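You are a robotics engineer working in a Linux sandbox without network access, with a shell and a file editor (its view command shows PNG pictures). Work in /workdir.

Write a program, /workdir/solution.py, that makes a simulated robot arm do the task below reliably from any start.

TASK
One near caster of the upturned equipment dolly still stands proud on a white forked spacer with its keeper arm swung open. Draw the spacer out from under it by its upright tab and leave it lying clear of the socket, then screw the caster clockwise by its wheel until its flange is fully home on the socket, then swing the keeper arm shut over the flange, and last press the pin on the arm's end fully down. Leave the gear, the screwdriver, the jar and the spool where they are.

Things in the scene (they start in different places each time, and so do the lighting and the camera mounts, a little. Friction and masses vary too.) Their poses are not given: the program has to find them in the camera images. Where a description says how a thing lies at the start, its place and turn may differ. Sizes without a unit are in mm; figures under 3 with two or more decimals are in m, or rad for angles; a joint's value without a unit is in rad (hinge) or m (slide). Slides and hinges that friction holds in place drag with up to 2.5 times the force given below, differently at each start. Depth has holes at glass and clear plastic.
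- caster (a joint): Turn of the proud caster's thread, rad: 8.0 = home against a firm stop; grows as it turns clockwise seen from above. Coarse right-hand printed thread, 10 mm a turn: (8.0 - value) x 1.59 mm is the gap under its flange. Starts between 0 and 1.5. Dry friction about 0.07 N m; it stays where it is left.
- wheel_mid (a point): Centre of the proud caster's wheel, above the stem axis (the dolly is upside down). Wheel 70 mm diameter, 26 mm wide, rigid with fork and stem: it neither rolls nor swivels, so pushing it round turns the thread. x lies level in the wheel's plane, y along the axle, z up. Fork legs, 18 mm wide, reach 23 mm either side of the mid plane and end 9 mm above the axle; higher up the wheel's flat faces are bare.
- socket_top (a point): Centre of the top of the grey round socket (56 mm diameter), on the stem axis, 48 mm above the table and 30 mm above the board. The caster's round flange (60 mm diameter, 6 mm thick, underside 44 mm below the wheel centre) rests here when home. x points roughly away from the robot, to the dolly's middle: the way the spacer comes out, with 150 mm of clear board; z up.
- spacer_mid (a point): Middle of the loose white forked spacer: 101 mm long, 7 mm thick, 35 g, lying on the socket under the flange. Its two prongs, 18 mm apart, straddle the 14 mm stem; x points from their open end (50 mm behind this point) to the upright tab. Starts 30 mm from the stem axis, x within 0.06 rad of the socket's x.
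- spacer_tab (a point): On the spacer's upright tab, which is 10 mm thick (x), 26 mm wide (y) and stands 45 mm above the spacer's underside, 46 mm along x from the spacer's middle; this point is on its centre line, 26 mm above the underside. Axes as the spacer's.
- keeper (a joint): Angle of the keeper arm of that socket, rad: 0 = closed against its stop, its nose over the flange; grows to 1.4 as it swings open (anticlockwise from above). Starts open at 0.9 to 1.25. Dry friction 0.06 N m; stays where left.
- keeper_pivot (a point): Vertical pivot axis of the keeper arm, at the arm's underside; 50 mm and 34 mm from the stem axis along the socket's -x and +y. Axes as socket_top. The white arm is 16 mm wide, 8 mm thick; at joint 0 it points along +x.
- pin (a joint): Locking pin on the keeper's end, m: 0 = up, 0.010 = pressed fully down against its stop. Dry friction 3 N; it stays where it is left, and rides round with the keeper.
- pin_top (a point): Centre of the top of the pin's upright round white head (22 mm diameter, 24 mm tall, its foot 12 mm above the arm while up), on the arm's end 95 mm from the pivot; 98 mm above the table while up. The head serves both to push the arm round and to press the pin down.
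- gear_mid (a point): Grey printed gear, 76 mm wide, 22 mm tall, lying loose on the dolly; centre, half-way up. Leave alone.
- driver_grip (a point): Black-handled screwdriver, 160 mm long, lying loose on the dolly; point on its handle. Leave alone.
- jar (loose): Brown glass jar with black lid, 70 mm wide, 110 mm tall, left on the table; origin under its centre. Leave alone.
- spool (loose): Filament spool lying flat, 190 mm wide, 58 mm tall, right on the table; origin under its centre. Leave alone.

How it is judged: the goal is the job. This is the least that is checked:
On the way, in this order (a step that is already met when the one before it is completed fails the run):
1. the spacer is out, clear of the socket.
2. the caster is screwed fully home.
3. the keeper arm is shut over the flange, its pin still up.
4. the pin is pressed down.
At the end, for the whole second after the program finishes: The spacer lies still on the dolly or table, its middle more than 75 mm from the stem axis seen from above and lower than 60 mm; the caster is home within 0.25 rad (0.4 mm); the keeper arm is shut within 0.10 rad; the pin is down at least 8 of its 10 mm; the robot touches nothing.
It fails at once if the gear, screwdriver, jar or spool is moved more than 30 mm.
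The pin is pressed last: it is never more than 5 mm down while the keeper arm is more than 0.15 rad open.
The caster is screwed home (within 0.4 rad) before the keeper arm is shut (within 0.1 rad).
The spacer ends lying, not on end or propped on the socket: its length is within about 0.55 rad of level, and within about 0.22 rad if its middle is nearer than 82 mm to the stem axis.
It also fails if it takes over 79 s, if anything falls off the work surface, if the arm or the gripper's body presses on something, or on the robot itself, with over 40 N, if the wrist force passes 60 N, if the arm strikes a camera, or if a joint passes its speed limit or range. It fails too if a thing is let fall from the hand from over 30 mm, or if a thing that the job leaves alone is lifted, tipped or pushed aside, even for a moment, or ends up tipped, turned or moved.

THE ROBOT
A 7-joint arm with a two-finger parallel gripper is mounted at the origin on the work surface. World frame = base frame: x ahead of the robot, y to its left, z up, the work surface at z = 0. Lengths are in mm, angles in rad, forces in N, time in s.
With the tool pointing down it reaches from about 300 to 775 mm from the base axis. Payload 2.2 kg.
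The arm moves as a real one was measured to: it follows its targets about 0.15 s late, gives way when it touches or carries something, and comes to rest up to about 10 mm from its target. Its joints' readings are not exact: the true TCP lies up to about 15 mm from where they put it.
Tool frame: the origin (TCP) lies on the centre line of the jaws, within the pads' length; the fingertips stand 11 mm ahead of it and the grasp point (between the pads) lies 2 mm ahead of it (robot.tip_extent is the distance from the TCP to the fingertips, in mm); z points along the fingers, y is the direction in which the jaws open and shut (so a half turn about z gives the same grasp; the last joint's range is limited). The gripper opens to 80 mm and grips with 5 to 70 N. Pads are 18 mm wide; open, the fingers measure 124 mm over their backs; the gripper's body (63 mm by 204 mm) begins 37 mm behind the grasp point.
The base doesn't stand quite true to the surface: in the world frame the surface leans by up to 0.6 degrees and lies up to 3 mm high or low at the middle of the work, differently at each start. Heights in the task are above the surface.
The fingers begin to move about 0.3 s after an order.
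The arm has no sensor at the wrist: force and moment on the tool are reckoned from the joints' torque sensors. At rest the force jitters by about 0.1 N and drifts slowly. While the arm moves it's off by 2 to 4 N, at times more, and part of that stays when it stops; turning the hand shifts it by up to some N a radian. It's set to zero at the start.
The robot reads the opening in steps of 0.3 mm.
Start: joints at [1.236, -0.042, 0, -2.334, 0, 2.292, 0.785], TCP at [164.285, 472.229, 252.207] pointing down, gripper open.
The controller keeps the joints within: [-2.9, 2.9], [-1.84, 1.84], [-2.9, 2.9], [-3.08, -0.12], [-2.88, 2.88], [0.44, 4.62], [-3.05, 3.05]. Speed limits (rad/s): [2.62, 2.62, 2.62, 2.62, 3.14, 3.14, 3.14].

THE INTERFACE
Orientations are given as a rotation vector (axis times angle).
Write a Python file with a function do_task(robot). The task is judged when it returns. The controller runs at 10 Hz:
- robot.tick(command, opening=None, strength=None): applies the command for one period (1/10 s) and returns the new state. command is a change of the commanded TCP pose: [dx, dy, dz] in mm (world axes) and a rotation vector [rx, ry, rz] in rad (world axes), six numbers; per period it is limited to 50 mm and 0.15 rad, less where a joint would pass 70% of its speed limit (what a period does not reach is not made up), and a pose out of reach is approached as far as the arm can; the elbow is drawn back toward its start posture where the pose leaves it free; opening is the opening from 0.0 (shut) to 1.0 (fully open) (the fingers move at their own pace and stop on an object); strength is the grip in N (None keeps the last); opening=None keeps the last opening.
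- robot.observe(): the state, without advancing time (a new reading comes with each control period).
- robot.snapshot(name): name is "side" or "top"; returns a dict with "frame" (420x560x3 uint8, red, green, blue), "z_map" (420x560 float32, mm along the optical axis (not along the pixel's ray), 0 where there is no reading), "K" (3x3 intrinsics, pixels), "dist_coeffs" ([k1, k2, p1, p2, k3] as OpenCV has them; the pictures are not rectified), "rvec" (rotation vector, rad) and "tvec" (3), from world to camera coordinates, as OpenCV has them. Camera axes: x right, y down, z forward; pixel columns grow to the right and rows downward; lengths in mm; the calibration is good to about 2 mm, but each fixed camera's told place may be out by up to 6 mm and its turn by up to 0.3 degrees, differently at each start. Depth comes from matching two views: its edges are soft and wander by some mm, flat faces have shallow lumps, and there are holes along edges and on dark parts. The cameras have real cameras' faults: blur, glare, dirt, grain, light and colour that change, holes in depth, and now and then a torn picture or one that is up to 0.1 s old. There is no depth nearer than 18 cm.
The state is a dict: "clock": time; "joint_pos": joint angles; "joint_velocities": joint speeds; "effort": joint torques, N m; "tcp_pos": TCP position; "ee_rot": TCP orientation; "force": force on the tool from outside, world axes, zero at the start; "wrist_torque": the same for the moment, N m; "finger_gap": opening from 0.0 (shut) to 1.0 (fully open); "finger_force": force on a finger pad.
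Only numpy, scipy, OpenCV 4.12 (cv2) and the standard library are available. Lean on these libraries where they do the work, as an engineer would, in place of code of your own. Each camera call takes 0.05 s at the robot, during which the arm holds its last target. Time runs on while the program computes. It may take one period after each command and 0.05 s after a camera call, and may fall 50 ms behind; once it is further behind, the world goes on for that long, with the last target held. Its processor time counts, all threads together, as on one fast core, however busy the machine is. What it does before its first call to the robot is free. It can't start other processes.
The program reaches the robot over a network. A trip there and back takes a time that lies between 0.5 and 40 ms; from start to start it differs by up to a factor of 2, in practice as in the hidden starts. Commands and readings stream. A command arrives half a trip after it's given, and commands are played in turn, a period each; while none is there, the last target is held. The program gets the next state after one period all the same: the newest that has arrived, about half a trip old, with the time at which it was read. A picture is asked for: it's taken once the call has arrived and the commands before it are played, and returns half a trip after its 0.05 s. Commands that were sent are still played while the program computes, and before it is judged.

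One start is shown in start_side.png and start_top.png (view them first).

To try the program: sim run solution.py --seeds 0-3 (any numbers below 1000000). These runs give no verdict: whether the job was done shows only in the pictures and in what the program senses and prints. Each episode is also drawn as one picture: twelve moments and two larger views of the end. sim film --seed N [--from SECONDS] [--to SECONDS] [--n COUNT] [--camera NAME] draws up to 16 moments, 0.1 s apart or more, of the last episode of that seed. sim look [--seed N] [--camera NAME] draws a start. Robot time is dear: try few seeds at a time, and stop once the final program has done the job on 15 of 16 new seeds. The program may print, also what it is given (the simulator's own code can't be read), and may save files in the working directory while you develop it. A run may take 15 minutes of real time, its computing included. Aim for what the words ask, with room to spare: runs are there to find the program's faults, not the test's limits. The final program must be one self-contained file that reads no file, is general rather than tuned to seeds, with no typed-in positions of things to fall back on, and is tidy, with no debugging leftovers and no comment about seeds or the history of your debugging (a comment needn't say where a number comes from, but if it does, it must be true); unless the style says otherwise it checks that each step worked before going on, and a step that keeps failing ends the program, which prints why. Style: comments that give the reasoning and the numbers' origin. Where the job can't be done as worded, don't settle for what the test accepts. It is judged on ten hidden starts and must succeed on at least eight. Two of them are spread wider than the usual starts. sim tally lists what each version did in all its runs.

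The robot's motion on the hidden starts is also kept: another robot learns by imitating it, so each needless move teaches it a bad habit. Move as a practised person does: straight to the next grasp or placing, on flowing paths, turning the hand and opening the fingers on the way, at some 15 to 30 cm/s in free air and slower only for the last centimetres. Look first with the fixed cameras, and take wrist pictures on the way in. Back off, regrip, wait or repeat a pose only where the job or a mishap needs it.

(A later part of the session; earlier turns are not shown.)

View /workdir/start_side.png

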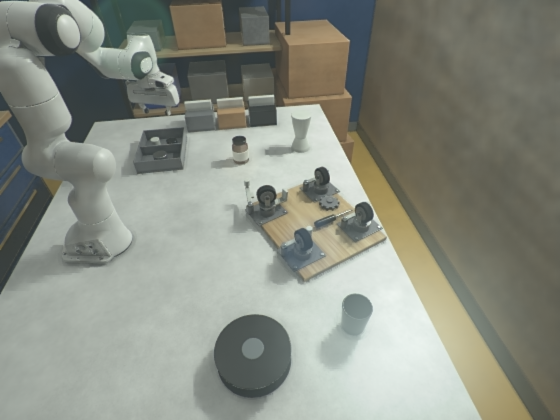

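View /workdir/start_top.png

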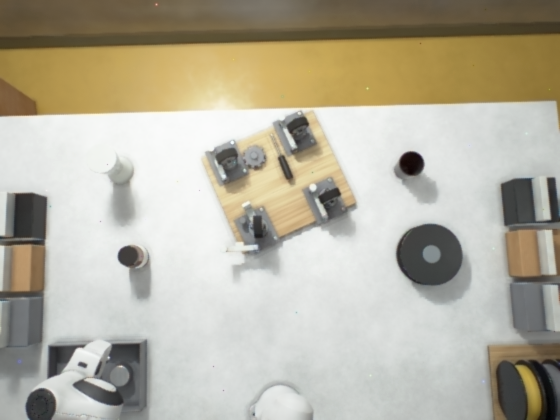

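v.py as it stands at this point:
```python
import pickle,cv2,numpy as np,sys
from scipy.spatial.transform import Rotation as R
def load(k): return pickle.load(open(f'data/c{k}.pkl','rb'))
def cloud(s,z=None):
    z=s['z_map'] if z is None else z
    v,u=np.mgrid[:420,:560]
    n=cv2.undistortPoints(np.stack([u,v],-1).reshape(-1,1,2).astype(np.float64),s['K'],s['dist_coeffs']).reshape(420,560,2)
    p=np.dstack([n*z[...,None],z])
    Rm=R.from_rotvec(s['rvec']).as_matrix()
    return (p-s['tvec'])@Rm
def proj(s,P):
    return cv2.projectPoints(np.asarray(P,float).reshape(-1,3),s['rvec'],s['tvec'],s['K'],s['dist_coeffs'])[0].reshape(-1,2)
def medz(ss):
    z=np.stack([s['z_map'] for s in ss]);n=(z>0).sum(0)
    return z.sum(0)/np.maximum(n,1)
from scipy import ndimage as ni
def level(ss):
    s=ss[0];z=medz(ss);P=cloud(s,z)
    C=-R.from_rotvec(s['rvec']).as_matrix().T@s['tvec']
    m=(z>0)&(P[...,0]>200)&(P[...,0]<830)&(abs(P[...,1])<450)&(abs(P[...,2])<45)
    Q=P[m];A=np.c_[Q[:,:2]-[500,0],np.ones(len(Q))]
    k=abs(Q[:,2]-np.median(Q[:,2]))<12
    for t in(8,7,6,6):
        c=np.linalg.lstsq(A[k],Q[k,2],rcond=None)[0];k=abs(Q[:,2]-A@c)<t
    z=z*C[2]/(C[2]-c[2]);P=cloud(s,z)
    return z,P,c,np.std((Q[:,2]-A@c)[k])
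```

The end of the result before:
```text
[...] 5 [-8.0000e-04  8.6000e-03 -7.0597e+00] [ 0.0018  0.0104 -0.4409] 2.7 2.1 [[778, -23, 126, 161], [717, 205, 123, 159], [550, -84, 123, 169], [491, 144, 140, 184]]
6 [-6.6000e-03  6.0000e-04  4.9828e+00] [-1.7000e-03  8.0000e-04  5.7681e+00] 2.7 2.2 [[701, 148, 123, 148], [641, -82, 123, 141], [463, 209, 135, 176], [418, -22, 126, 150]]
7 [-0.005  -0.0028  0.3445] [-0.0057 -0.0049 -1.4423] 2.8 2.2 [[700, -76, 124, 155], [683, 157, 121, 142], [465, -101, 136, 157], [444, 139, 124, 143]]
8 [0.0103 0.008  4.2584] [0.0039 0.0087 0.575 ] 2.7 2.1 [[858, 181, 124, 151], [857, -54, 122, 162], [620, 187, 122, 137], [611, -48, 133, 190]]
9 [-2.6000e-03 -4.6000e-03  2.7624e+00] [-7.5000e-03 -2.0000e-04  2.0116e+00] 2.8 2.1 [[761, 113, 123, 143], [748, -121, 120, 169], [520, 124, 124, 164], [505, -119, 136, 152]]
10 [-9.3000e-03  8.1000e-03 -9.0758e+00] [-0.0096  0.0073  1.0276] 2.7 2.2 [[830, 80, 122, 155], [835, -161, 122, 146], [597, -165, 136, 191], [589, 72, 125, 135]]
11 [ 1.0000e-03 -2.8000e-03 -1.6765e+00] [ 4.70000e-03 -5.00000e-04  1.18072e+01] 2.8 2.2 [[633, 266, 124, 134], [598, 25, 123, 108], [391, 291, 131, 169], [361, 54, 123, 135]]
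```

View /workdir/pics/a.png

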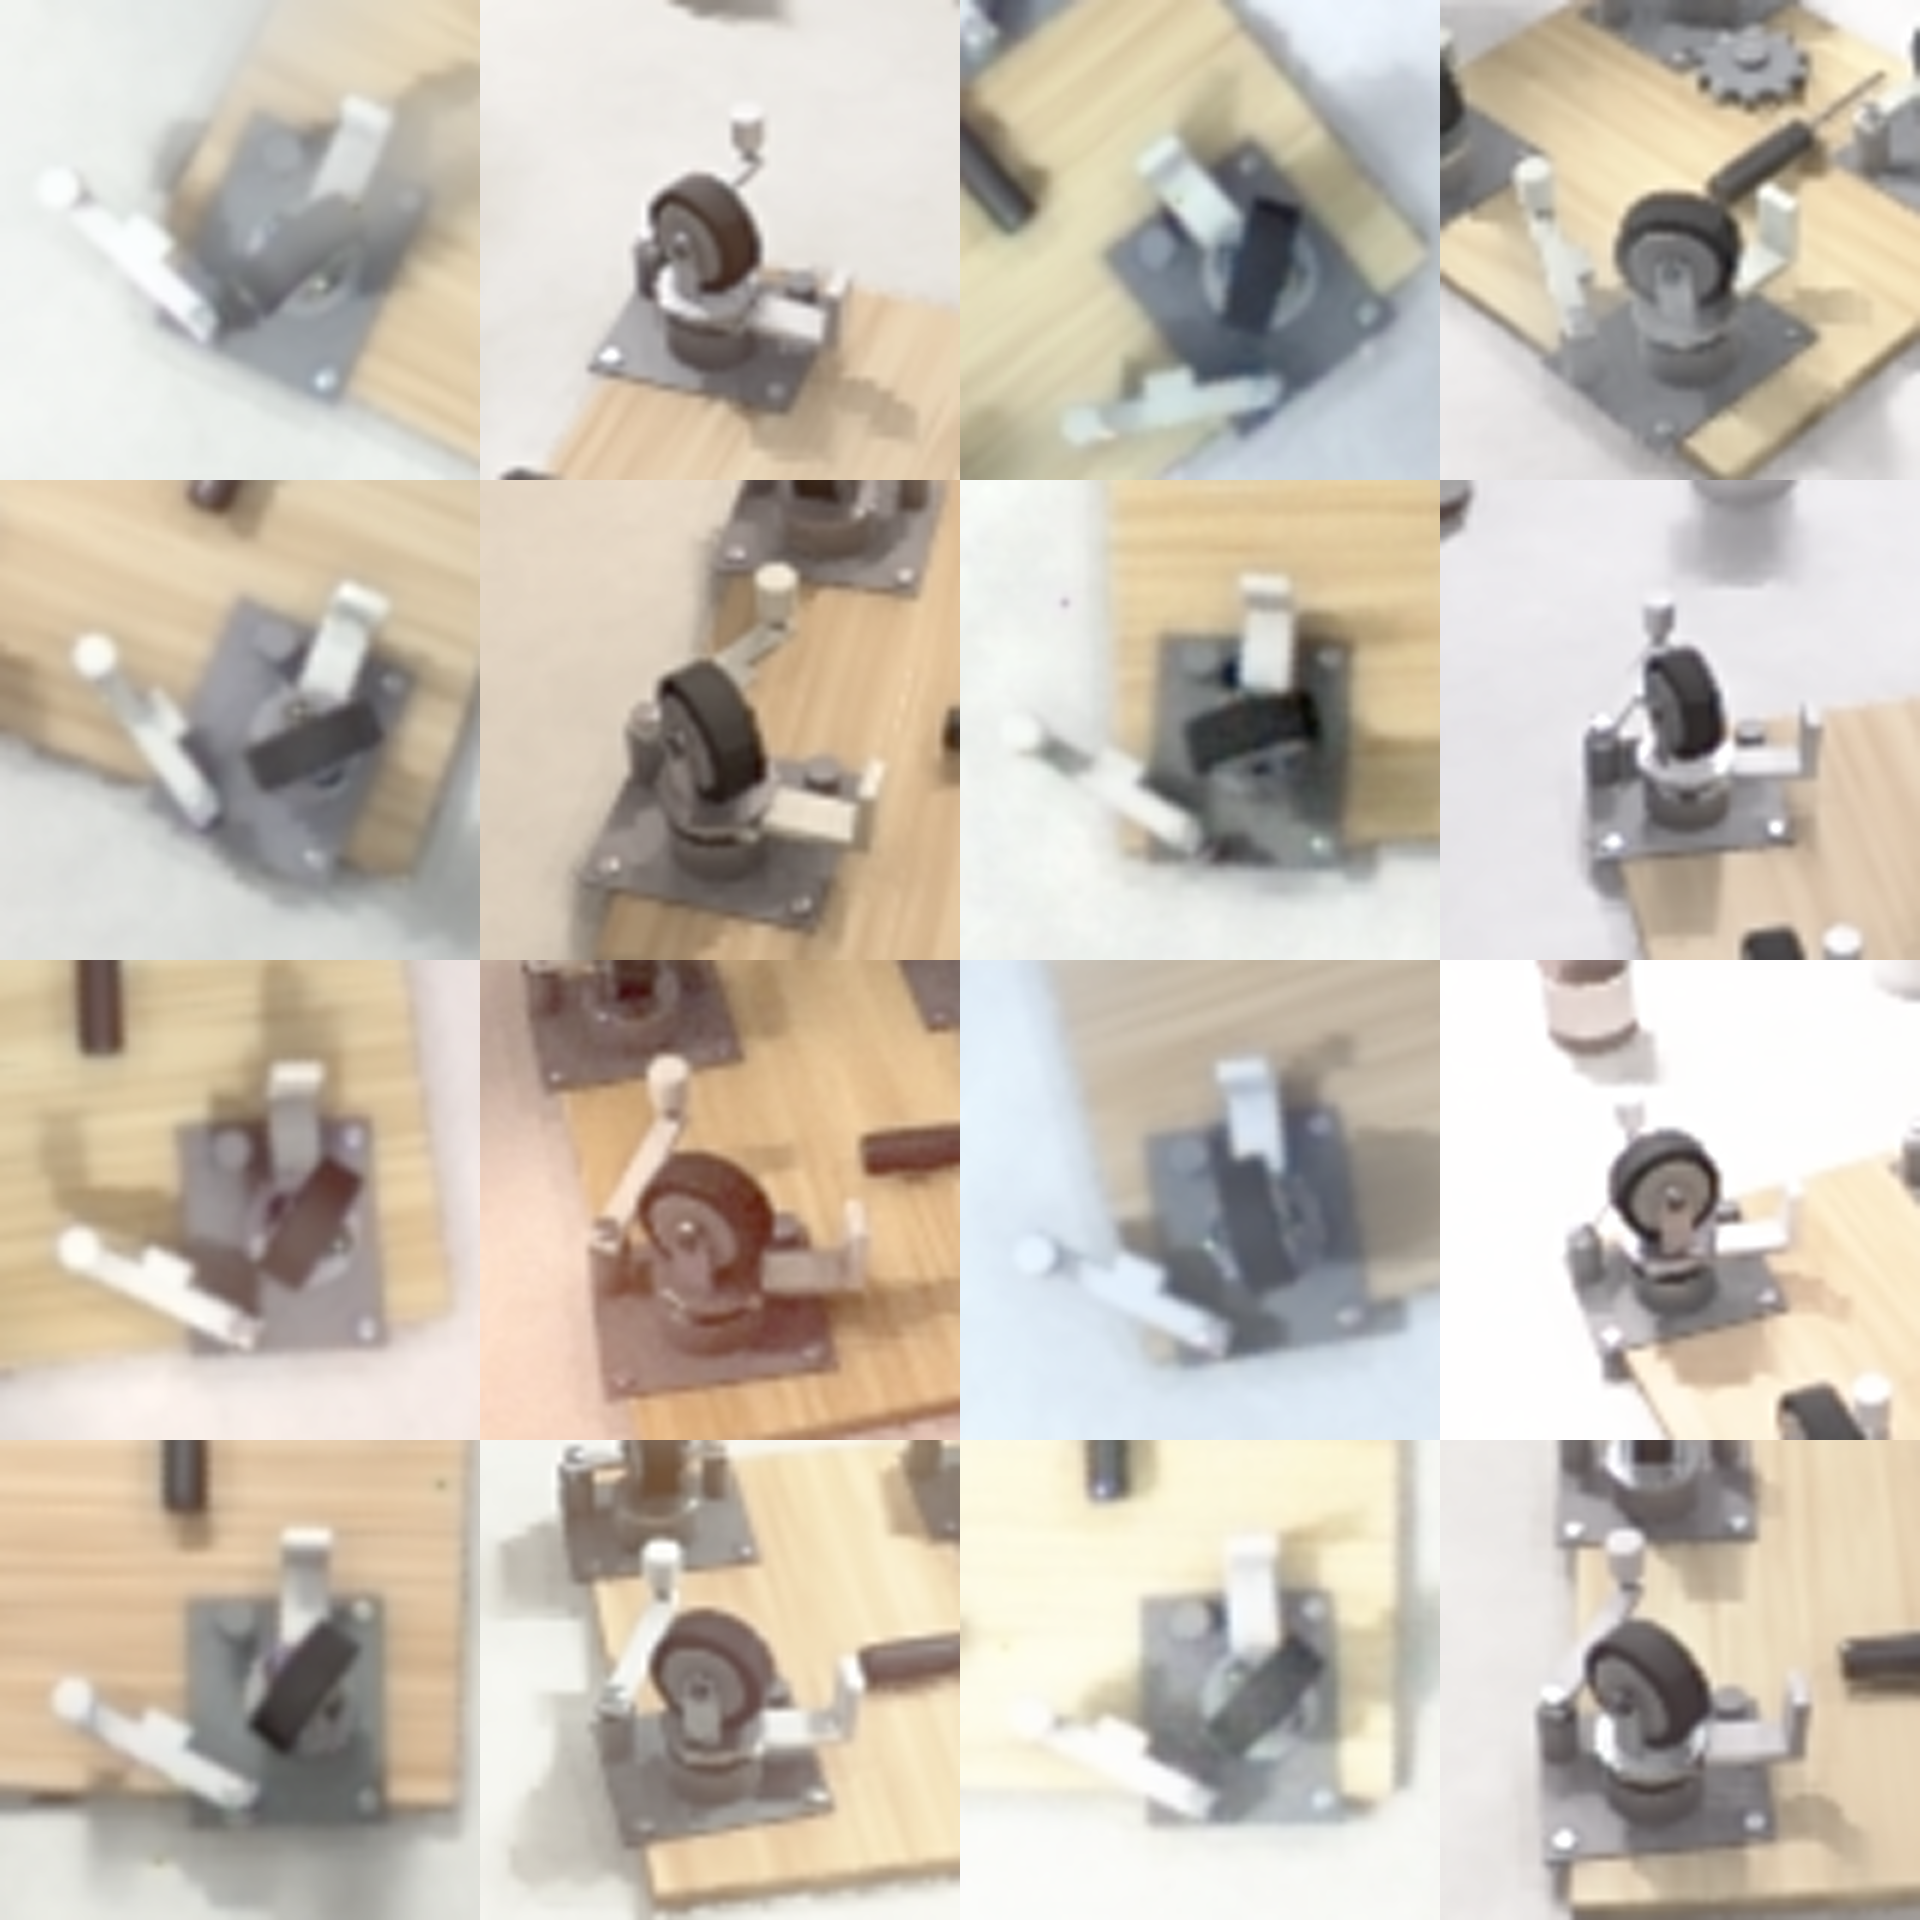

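```bash
cd /workdir; cat > per.py <<'E'
import cv2
import numpy as np
from scipy import ndimage, optimize
from scipy.spatial.transform import Rotation

cv2.setNumThreads(1)
PIVOT = np.array([-50.0, 34.0, 0.0])
G=dict(px0=-62,px1=60,py0=-48,py1=54,pz=22,sw=14,arm0=-8,armz=54,postr=10,nose=50,pr=11,pt=44)

def rot_z(a):
    c, s = np.cos(a), np.sin(a)
    return np.array([[c, -s, 0], [s, c, 0], [0, 0, 1.0]])

class View:
    def __init__(self, shots, like=None):
        s = shots[0]
        self.K, self.dist, self.rvec, self.tvec = s["K"], s["dist_coeffs"], s["rvec"], s["tvec"]
        self.R = Rotation.from_rotvec(self.rvec).as_matrix()
        self.eye = -self.R.T @ self.tvec
        self.rgb = np.median([s["frame"] for s in shots], axis=0).astype(np.float32)
        z = np.stack([s["z_map"] for s in shots])
        self.z = z.sum(0) / np.maximum((z > 0).sum(0), 1)
        v, u = np.mgrid[:z.shape[1], :z.shape[2]].astype(np.float32)
        n = cv2.undistortPoints(np.dstack([u, v]).reshape(-1, 1, 2), self.K, self.dist)
        self.rays = np.dstack([n.reshape(*u.shape, 2), np.ones_like(u)]) @ self.R
        p = self.cloud()[::3, ::3][self.z[::3, ::3] > 0]
        p = p[(p[:, 0] > 200) & (p[:, 0] < 830) & (abs(p[:, 1]) < 450) & (abs(p[:, 2]) < 45)]
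        A = np.c_[p[:, :2] - [500, 0], np.ones(len(p))]
        keep = abs(p[:, 2] - np.median(p[:, 2])) < 12
        for band in (8, 7, 6, 6):
            c = np.linalg.lstsq(A[keep], p[keep, 2], rcond=None)[0]
            keep = abs(p[:, 2] - A @ c) < band
        self.slope = c[:2]
        self.scale = self.eye[2] / (self.eye[2] - c[2])
        self.z = self.z*self.scale
    def cloud(self):
        return self.eye + self.rays * self.z[..., None]
    def table(self, p):
        return (np.asarray(p)[..., :2] - [500, 0]) @ self.slope
    def heights(self):
        p = self.cloud()
        h = p[..., 2] - self.table(p)
        near = ndimage.distance_transform_edt(self.z == 0, return_distances=False, return_indices=True)
        return h[tuple(near)]
    def project(self, p):
        p = np.asarray(p, float)
        q = p @ self.R.T + self.tvec
        x, y = q[..., 0] / q[..., 2], q[..., 1] / q[..., 2]
        k1, k2, p1, p2, k3 = self.dist
        r2 = x * x + y * y
        f = 1 + r2 * (k1 + r2 * (k2 + r2 * k3))
        u = x * f + 2 * p1 * x * y + p2 * (r2 + 2 * x * x)
        v = y * f + 2 * p2 * x * y + p1 * (r2 + 2 * y * y)
        return np.stack([u * self.K[0, 0] + self.K[0, 2], v * self.K[1, 1] + self.K[1, 2]], -1)

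def box(x0, x1, y0, y1, z0, z1):
    return np.array([[x, y, z] for x in (x0, x1) for y in (y0, y1) for z in (z0, z1)], float)
RING = np.array([[np.cos(a), np.sin(a)] for a in np.arange(16) * np.pi / 8])
def drum(x, y, r, z0, z1):
    return np.vstack([np.c_[RING * r + [x, y], np.full(16, z)] for z in (z0, z1)])

def caster_parts(wheel, keeper, spacer):
    g=G
    gap = (2*np.pi + wheel) * 1.59
    zc = 92 + gap
    W, K, S = rot_z(wheel), rot_z(keeper), rot_z(spacer)
    def disc(r,x0,x1): return np.vstack([np.c_[np.full(16, x), RING * r + [0, zc]] for x in (x0, x1)])
    low=[box(g['px0'],g['px1'],g['py0'],g['py1'],18,g['pz']),
         drum(0,0,28,22,48), drum(45,34,g['pr'],22,g['pt']), drum(-50,34,g['postr'],22,54),
         box(20,81,-g['sw'],g['sw'],48,55)@S.T,
         box(g['arm0'],100,-8,8,54,62)@K.T+PIVOT,
         box(g['nose']-10,g['nose']+10,-16,-8,54,62)@K.T+PIVOT,
         drum(0,0,30,48+gap,54+gap),
         drum(95,0,11,74,98)@K.T+PIVOT,
         drum(95,0,11,97.9,98)@K.T+PIVOT,
         box(71,81,-13,13,55,93)@S.T,
         box(71,81,-13,13,92.9,93)@S.T,
         disc(35,-13,13)@W.T]
    return low, [disc(24,s*13,s*13.1)@W.T for s in (-1,1)], [W[:,0]*s for s in (-1,1)]

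class Patch:
    def __init__(self, view, centre, half):
        self.view = view
        u, v = np.rint(view.project(centre)).astype(int)
        self.corner = np.array([u - half, v - half])
        self.n=2*half
        im = view.rgb[v - half:v + half, u - half:u + half]
        im = np.sqrt(im / np.percentile(im, 95))
        self.im=im
        self.data = self.edges(im).reshape(-1, 3)
        self.h = view.heights()[v - half:v + half, u - half:u + half]
        v,u=np.mgrid[:self.n,:self.n].astype(np.float32)
        self.grid=np.stack([u,v,np.ones_like(u)])
    @staticmethod
    def edges(im):
        return im - cv2.GaussianBlur(im, (0, 0), 2.0)
    def layers(self, parts):
        out = np.zeros((len(parts), self.n, self.n), np.float32)
        free=np.ones((self.n,self.n),np.float32)
        uv=np.split((self.view.project(np.vstack(parts))-self.corner).astype(np.float32),np.cumsum([len(p) for p in parts])[:-1])
        for i in reversed(range(len(parts))):
            hull = cv2.convexHull(uv[i])[:, 0]
            e = np.roll(hull, -1, 0) - hull
            nrm = e[:, ::-1] * np.float32([1, -1]) / (np.hypot(*e.T)[:, None]+1e-9)
            lo=np.clip(hull.min(0)-3,0,self.n).astype(int);hi=np.clip(hull.max(0)+4,0,self.n).astype(int)
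            w=np.s_[lo[1]:hi[1],lo[0]:hi[0]]
            d = np.tensordot(np.c_[nrm, -(nrm * hull).sum(1)], self.grid[(slice(None),)+w], 1).max(0)
            out[i][w] = free[w] * (0.5 - 0.5 * np.tanh(d / 0.9))
            free[w]-=out[i][w]
        return out
    def residual(self, parts):
        L = self.layers(parts)
        A = np.stack([self.edges(l).ravel() for l in L])
        col = np.linalg.solve(A @ A.T + 0.02 * np.eye(len(A),dtype=np.float32), A @ self.data)
        return (A.T @ col - self.data).ravel()

def placed(view, origin, yaw, wheel, keeper, spacer):
    parts, hubs, normals = caster_parts(wheel, keeper, spacer)
    Rz = rot_z(yaw)
    look=Rz.T@(view.eye-origin)
    parts.append(hubs[int(normals[1]@look>0)])
    parts[-1]=parts[-1]
    return [p @ Rz.T + origin for p in parts]

def coarse(top):
    h, p = top.heights(), top.cloud()
    p = top.eye + top.rays * ((h + top.table(p) - top.eye[2]) / top.rays[..., 2])[..., None]
    lab, n = ndimage.label((h > 100) & (p[..., 0] > 200) & (abs(p[..., 1]) < 600))
    yaw, keep = np.meshgrid(np.arange(-1.4, 1.4, 0.03), np.arange(0.8, 1.41, 0.03))
    yaw,keep=yaw.ravel(),keep.ravel()
    best = None
    for i, w in enumerate(ndimage.find_objects(lab)):
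        m = lab[w] == i + 1
        if not (40 < m.sum() < 400 and 115 < np.percentile(h[w][m],95) < 155):
            continue
        q = p[w][m][:, :2]
        c = np.average(q, axis=0, weights=h[w][m] - 95)
        pts=[]
        def at(x, y, z):
            x,y=x+0*yaw,y+0*yaw
            P = np.stack([c[0] + x * np.cos(yaw) - y * np.sin(yaw), c[1] + x * np.sin(yaw) + y * np.cos(yaw), z+top.table(c)+0*yaw], -1)
            uv = top.project(P)
            return ndimage.map_coordinates(h, uv.T[::-1], order=1, mode="nearest")
        def arm(r,side,z): return at(-50 + r * np.cos(keep)-side*np.sin(keep), 34 + r * np.sin(keep)+side*np.cos(keep), z)
        sc = sum(np.minimum(arm(r,0,z),z) - np.maximum(arm(r,25,z),arm(r,-28,z)).clip(18) for r, z in ((25, 62), (50, 62), (70, 62), (95, 98)))
        sc = sc+ 2*(np.minimum(at(74, 0, 85),85) - np.maximum(at(74, 30, 85),at(74, -30, 85)).clip(18))+np.minimum(arm(0,0,62),62)
        k = np.argmax(sc)
        ev = np.linalg.eigh(np.cov(q.T))[1][:, 1]
        wheel = (np.arctan2(ev[1], ev[0]) - np.pi / 2 - yaw[k] + 0.6) % np.pi - 0.6
        if best is None or sc[k] > best[0]:
            best = (sc[k], c, yaw[k], wheel, keep[k])
    return best

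def gauss_newton(f, x, steps, rounds):
    x=np.array(x,float);steps=np.array(steps,float)
    r=f(x)
    for _ in range(rounds):
        J=np.stack([f(x+d)-r for d in np.diag(steps)])
        d=-np.linalg.solve(J@J.T+1e-6*np.eye(len(x)),J@r)*steps
        best=None
        for k in (1,2,4):
            rn=f(x+k*d)
            if rn@rn<r@r: best,r=k,rn
            else: break
        if best is None: break
        x+=best*d
    return x,r

def fit(top,side):
    sc,c,yaw,wheel,keep=coarse(top)
    o=np.r_[c,top.table(c)]
    mid=o+rot_z(yaw)@[10,30,60]
    pt,ps=Patch(top,mid,38),Patch(side,mid,38)
    ot=lambda x:o+[x[0],x[1],0]
    ft=lambda x:pt.residual(placed(top,ot(x),*x[2:6]))
    x,r=gauss_newton(ft,[0,0,yaw,wheel,keep,0],[.5,.5,.01,.02,.01,.01],8)
    xt=x.copy()
    ray=(o+[0,0,70]-side.eye);ray/=np.linalg.norm(ray)
    a=np.cross(ray,[0,0,1]);a/=np.linalg.norm(a);B=np.stack([a,np.cross(a,ray)])
    fs=lambda x:ps.residual(placed(side,o+x[6:8]@B,*x[2:6]))
    tr=[np.r_[x,i,j] for i in range(-15,16,5) for j in range(-15,16,5)]
    x=min(tr,key=lambda x:np.sum(fs(x)**2))
    x,r=gauss_newton(lambda x:np.r_[ft(x),fs(x)],x,[.5,.5,.01,.02,.01,.01,.5,.5],8)
    return dict(sc=sc,o=ot(x),os=o+x[6:8]@B,x=x,xt=xt,x0=[yaw,wheel,keep],pt=pt,ps=ps,ft=ft,fs=fs,q=[1-np.sum(f(x)**2)/np.sum(p.data**2) for f,p in((ft,pt),(fs,ps))])
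def draw(p,parts,S=6):
    im=cv2.resize(np.clip(p.im[...,::-1]*235,0,255).astype('u1'),None,fx=S,fy=S,interpolation=cv2.INTER_CUBIC)
    for q in parts:
        uv=((p.view.project(q)-p.corner+.5)*S-.5).astype(np.float32)
        cv2.polylines(im,[np.rint(cv2.convexHull(uv)).astype(int)],True,(0,0,255),1)
    return im
E
cat > t1.py <<'E'
from v import load
from per import *
import time
np.set_printoptions(precision=2,suppress=True,linewidth=200)
T=[];F=[]
for k in range(12):
    d=load(k);t=time.process_time();top,side=View(d['top'][:3]),View(d['side'][:3]);t1=time.process_time()
    f=fit(top,side);F.append(f);print(k,round(f['sc']),np.array(f['x0']),f['xt'],f['x'],np.array(f['q']),round(t1-t,2),round(time.process_time()-t1,2))
    T.append(np.hstack([draw(f['pt'],placed(top,f['o'],*f['x'][2:6])),draw(f['ps'],placed(side,f['os'],*f['x'][2:6]))]))
cv2.imwrite('pics/a.png',np.vstack([np.hstack(T[i:i+2]) for i in range(0,8,2)]))
for it in range(2):
  for key in G:
    g0=G[key];cs=[]
    ds=np.arange(-5,5.1,1)
    for dd in ds:
        G[key]=g0+dd;cs.append(sum(np.sum(f['ft'](f['x'])**2)+np.sum(f['fs'](f['x'])**2) for f in F))
    G[key]=float(g0+ds[np.argmin(cs)])
  print(G)
E
OMP_NUM_THREADS=1 python3 t1.py
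```

View /workdir/pics/a.png

```text
0 287 [-0.47  1.05  1.31] [ 4.95  3.83 -0.4   1.04  1.2  -0.07] [ 4.42  3.22 -0.43  1.03  1.25 -0.01 -3.26  1.5 ] [0.34 0.48] 0.22 0.8
1 293 [0.67 0.8  1.07] [-3.59  3.62  0.64  0.63  1.07  0.03] [-3.5   3.78  0.64  0.63  1.09  0.03  4.41 -7.46] [0.46 0.22] 0.25 0.87
2 296 [-0.35  0.62  0.98] [ 0.25 -2.3  -0.4   0.84  1.07  0.05] [ 0.03 -2.26 -0.41  0.77  1.08  0.06  1.86 -4.2 ] [0.4  0.35] 0.25 0.92
3 258 [-0.08  0.3   1.1 ] [ 3.6   3.24 -0.03  0.3   1.05 -0.01] [ 3.84  3.93 -0.03  0.25  1.06 -0.03  4.07  4.9 ] [0.37 0.39] 0.24 0.87
4 311 [0.1  0.97 1.07] [-0.68 -0.43  0.08  0.95  1.06 -0.02] [-0.54 -0.51  0.07  0.95  1.08 -0.01 -2.52 -3.59] [0.44 0.32] 0.22 1.01
5 327 [0.1  1.64 1.04] [-0.53  2.16  0.17  1.7   0.92 -0.07] [-0.51  1.39  0.17  1.74  0.94 -0.05 -4.04  2.12] [0.46 0.28] 0.2 1.0
6 279 [-0.35  1.    0.95] [ 2.4   0.27 -0.28  0.89  0.9   0.01] [ 2.67  0.08 -0.29  0.86  0.94  0.02  8.58  5.28] [0.41 0.33] 0.22 0.77
7 303 [-0.02  1.65  1.13] [ 1.71  1.71  0.07  1.42  1.01 -0.09] [ 1.91  1.71  0.07  1.42  1.02 -0.09  2.36 -0.98] [0.42 0.37] 0.28 0.75
8 317 [0.07 0.73 0.92] [3.56 1.56 0.01 0.95 1.08 0.01] [ 4.15  1.67  0.03  0.9   1.09 -0.02 -2.02  4.48] [0.32 0.3 ] 0.22 0.96
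9 328 [-0.02  0.83  1.16] [-0.17  3.44  0.01  0.77  1.01 -0.01] [  0.12   3.64   0.01   0.7    1.08  -0.02 -11.12   0.81] [0.38 0.32] 0.25 1.02
10 339 [0.04 1.6  1.04] [-1.36 -2.8   0.1   1.67  0.96 -0.03] [-1.4  -4.82  0.07  1.23  1.03  0.03 -6.15  1.91] [0.39 0.36] 1.06 1.32
11 192 [-0.26  0.38  0.95] [ 4.27  6.21 -0.19  0.39  0.91 -0.07] [ 4.31  5.81 -0.21  0.39  0.97 -0.04 12.01  3.24] [0.43 0.26] 0.66 0.92
{'px0': -62.0, 'px1': 63.0, 'py0': -45.0, 'py1': 59.0, 'pz': 23.0, 'sw': 12.0, 'arm0': -7.0, 'armz': 49.0, 'postr': 10.0, 'nose': 49.0, 'pr': 9.0, 'pt': 40.0}
{'px0': -62.0, 'px1': 62.0, 'py0': -45.0, 'py1': 61.0, 'pz': 24.0, 'sw': 12.0, 'arm0': -7.0, 'armz': 44.0, 'postr': 10.0, 'nose': 49.0, 'pr': 9.0, 'pt': 38.0}
```

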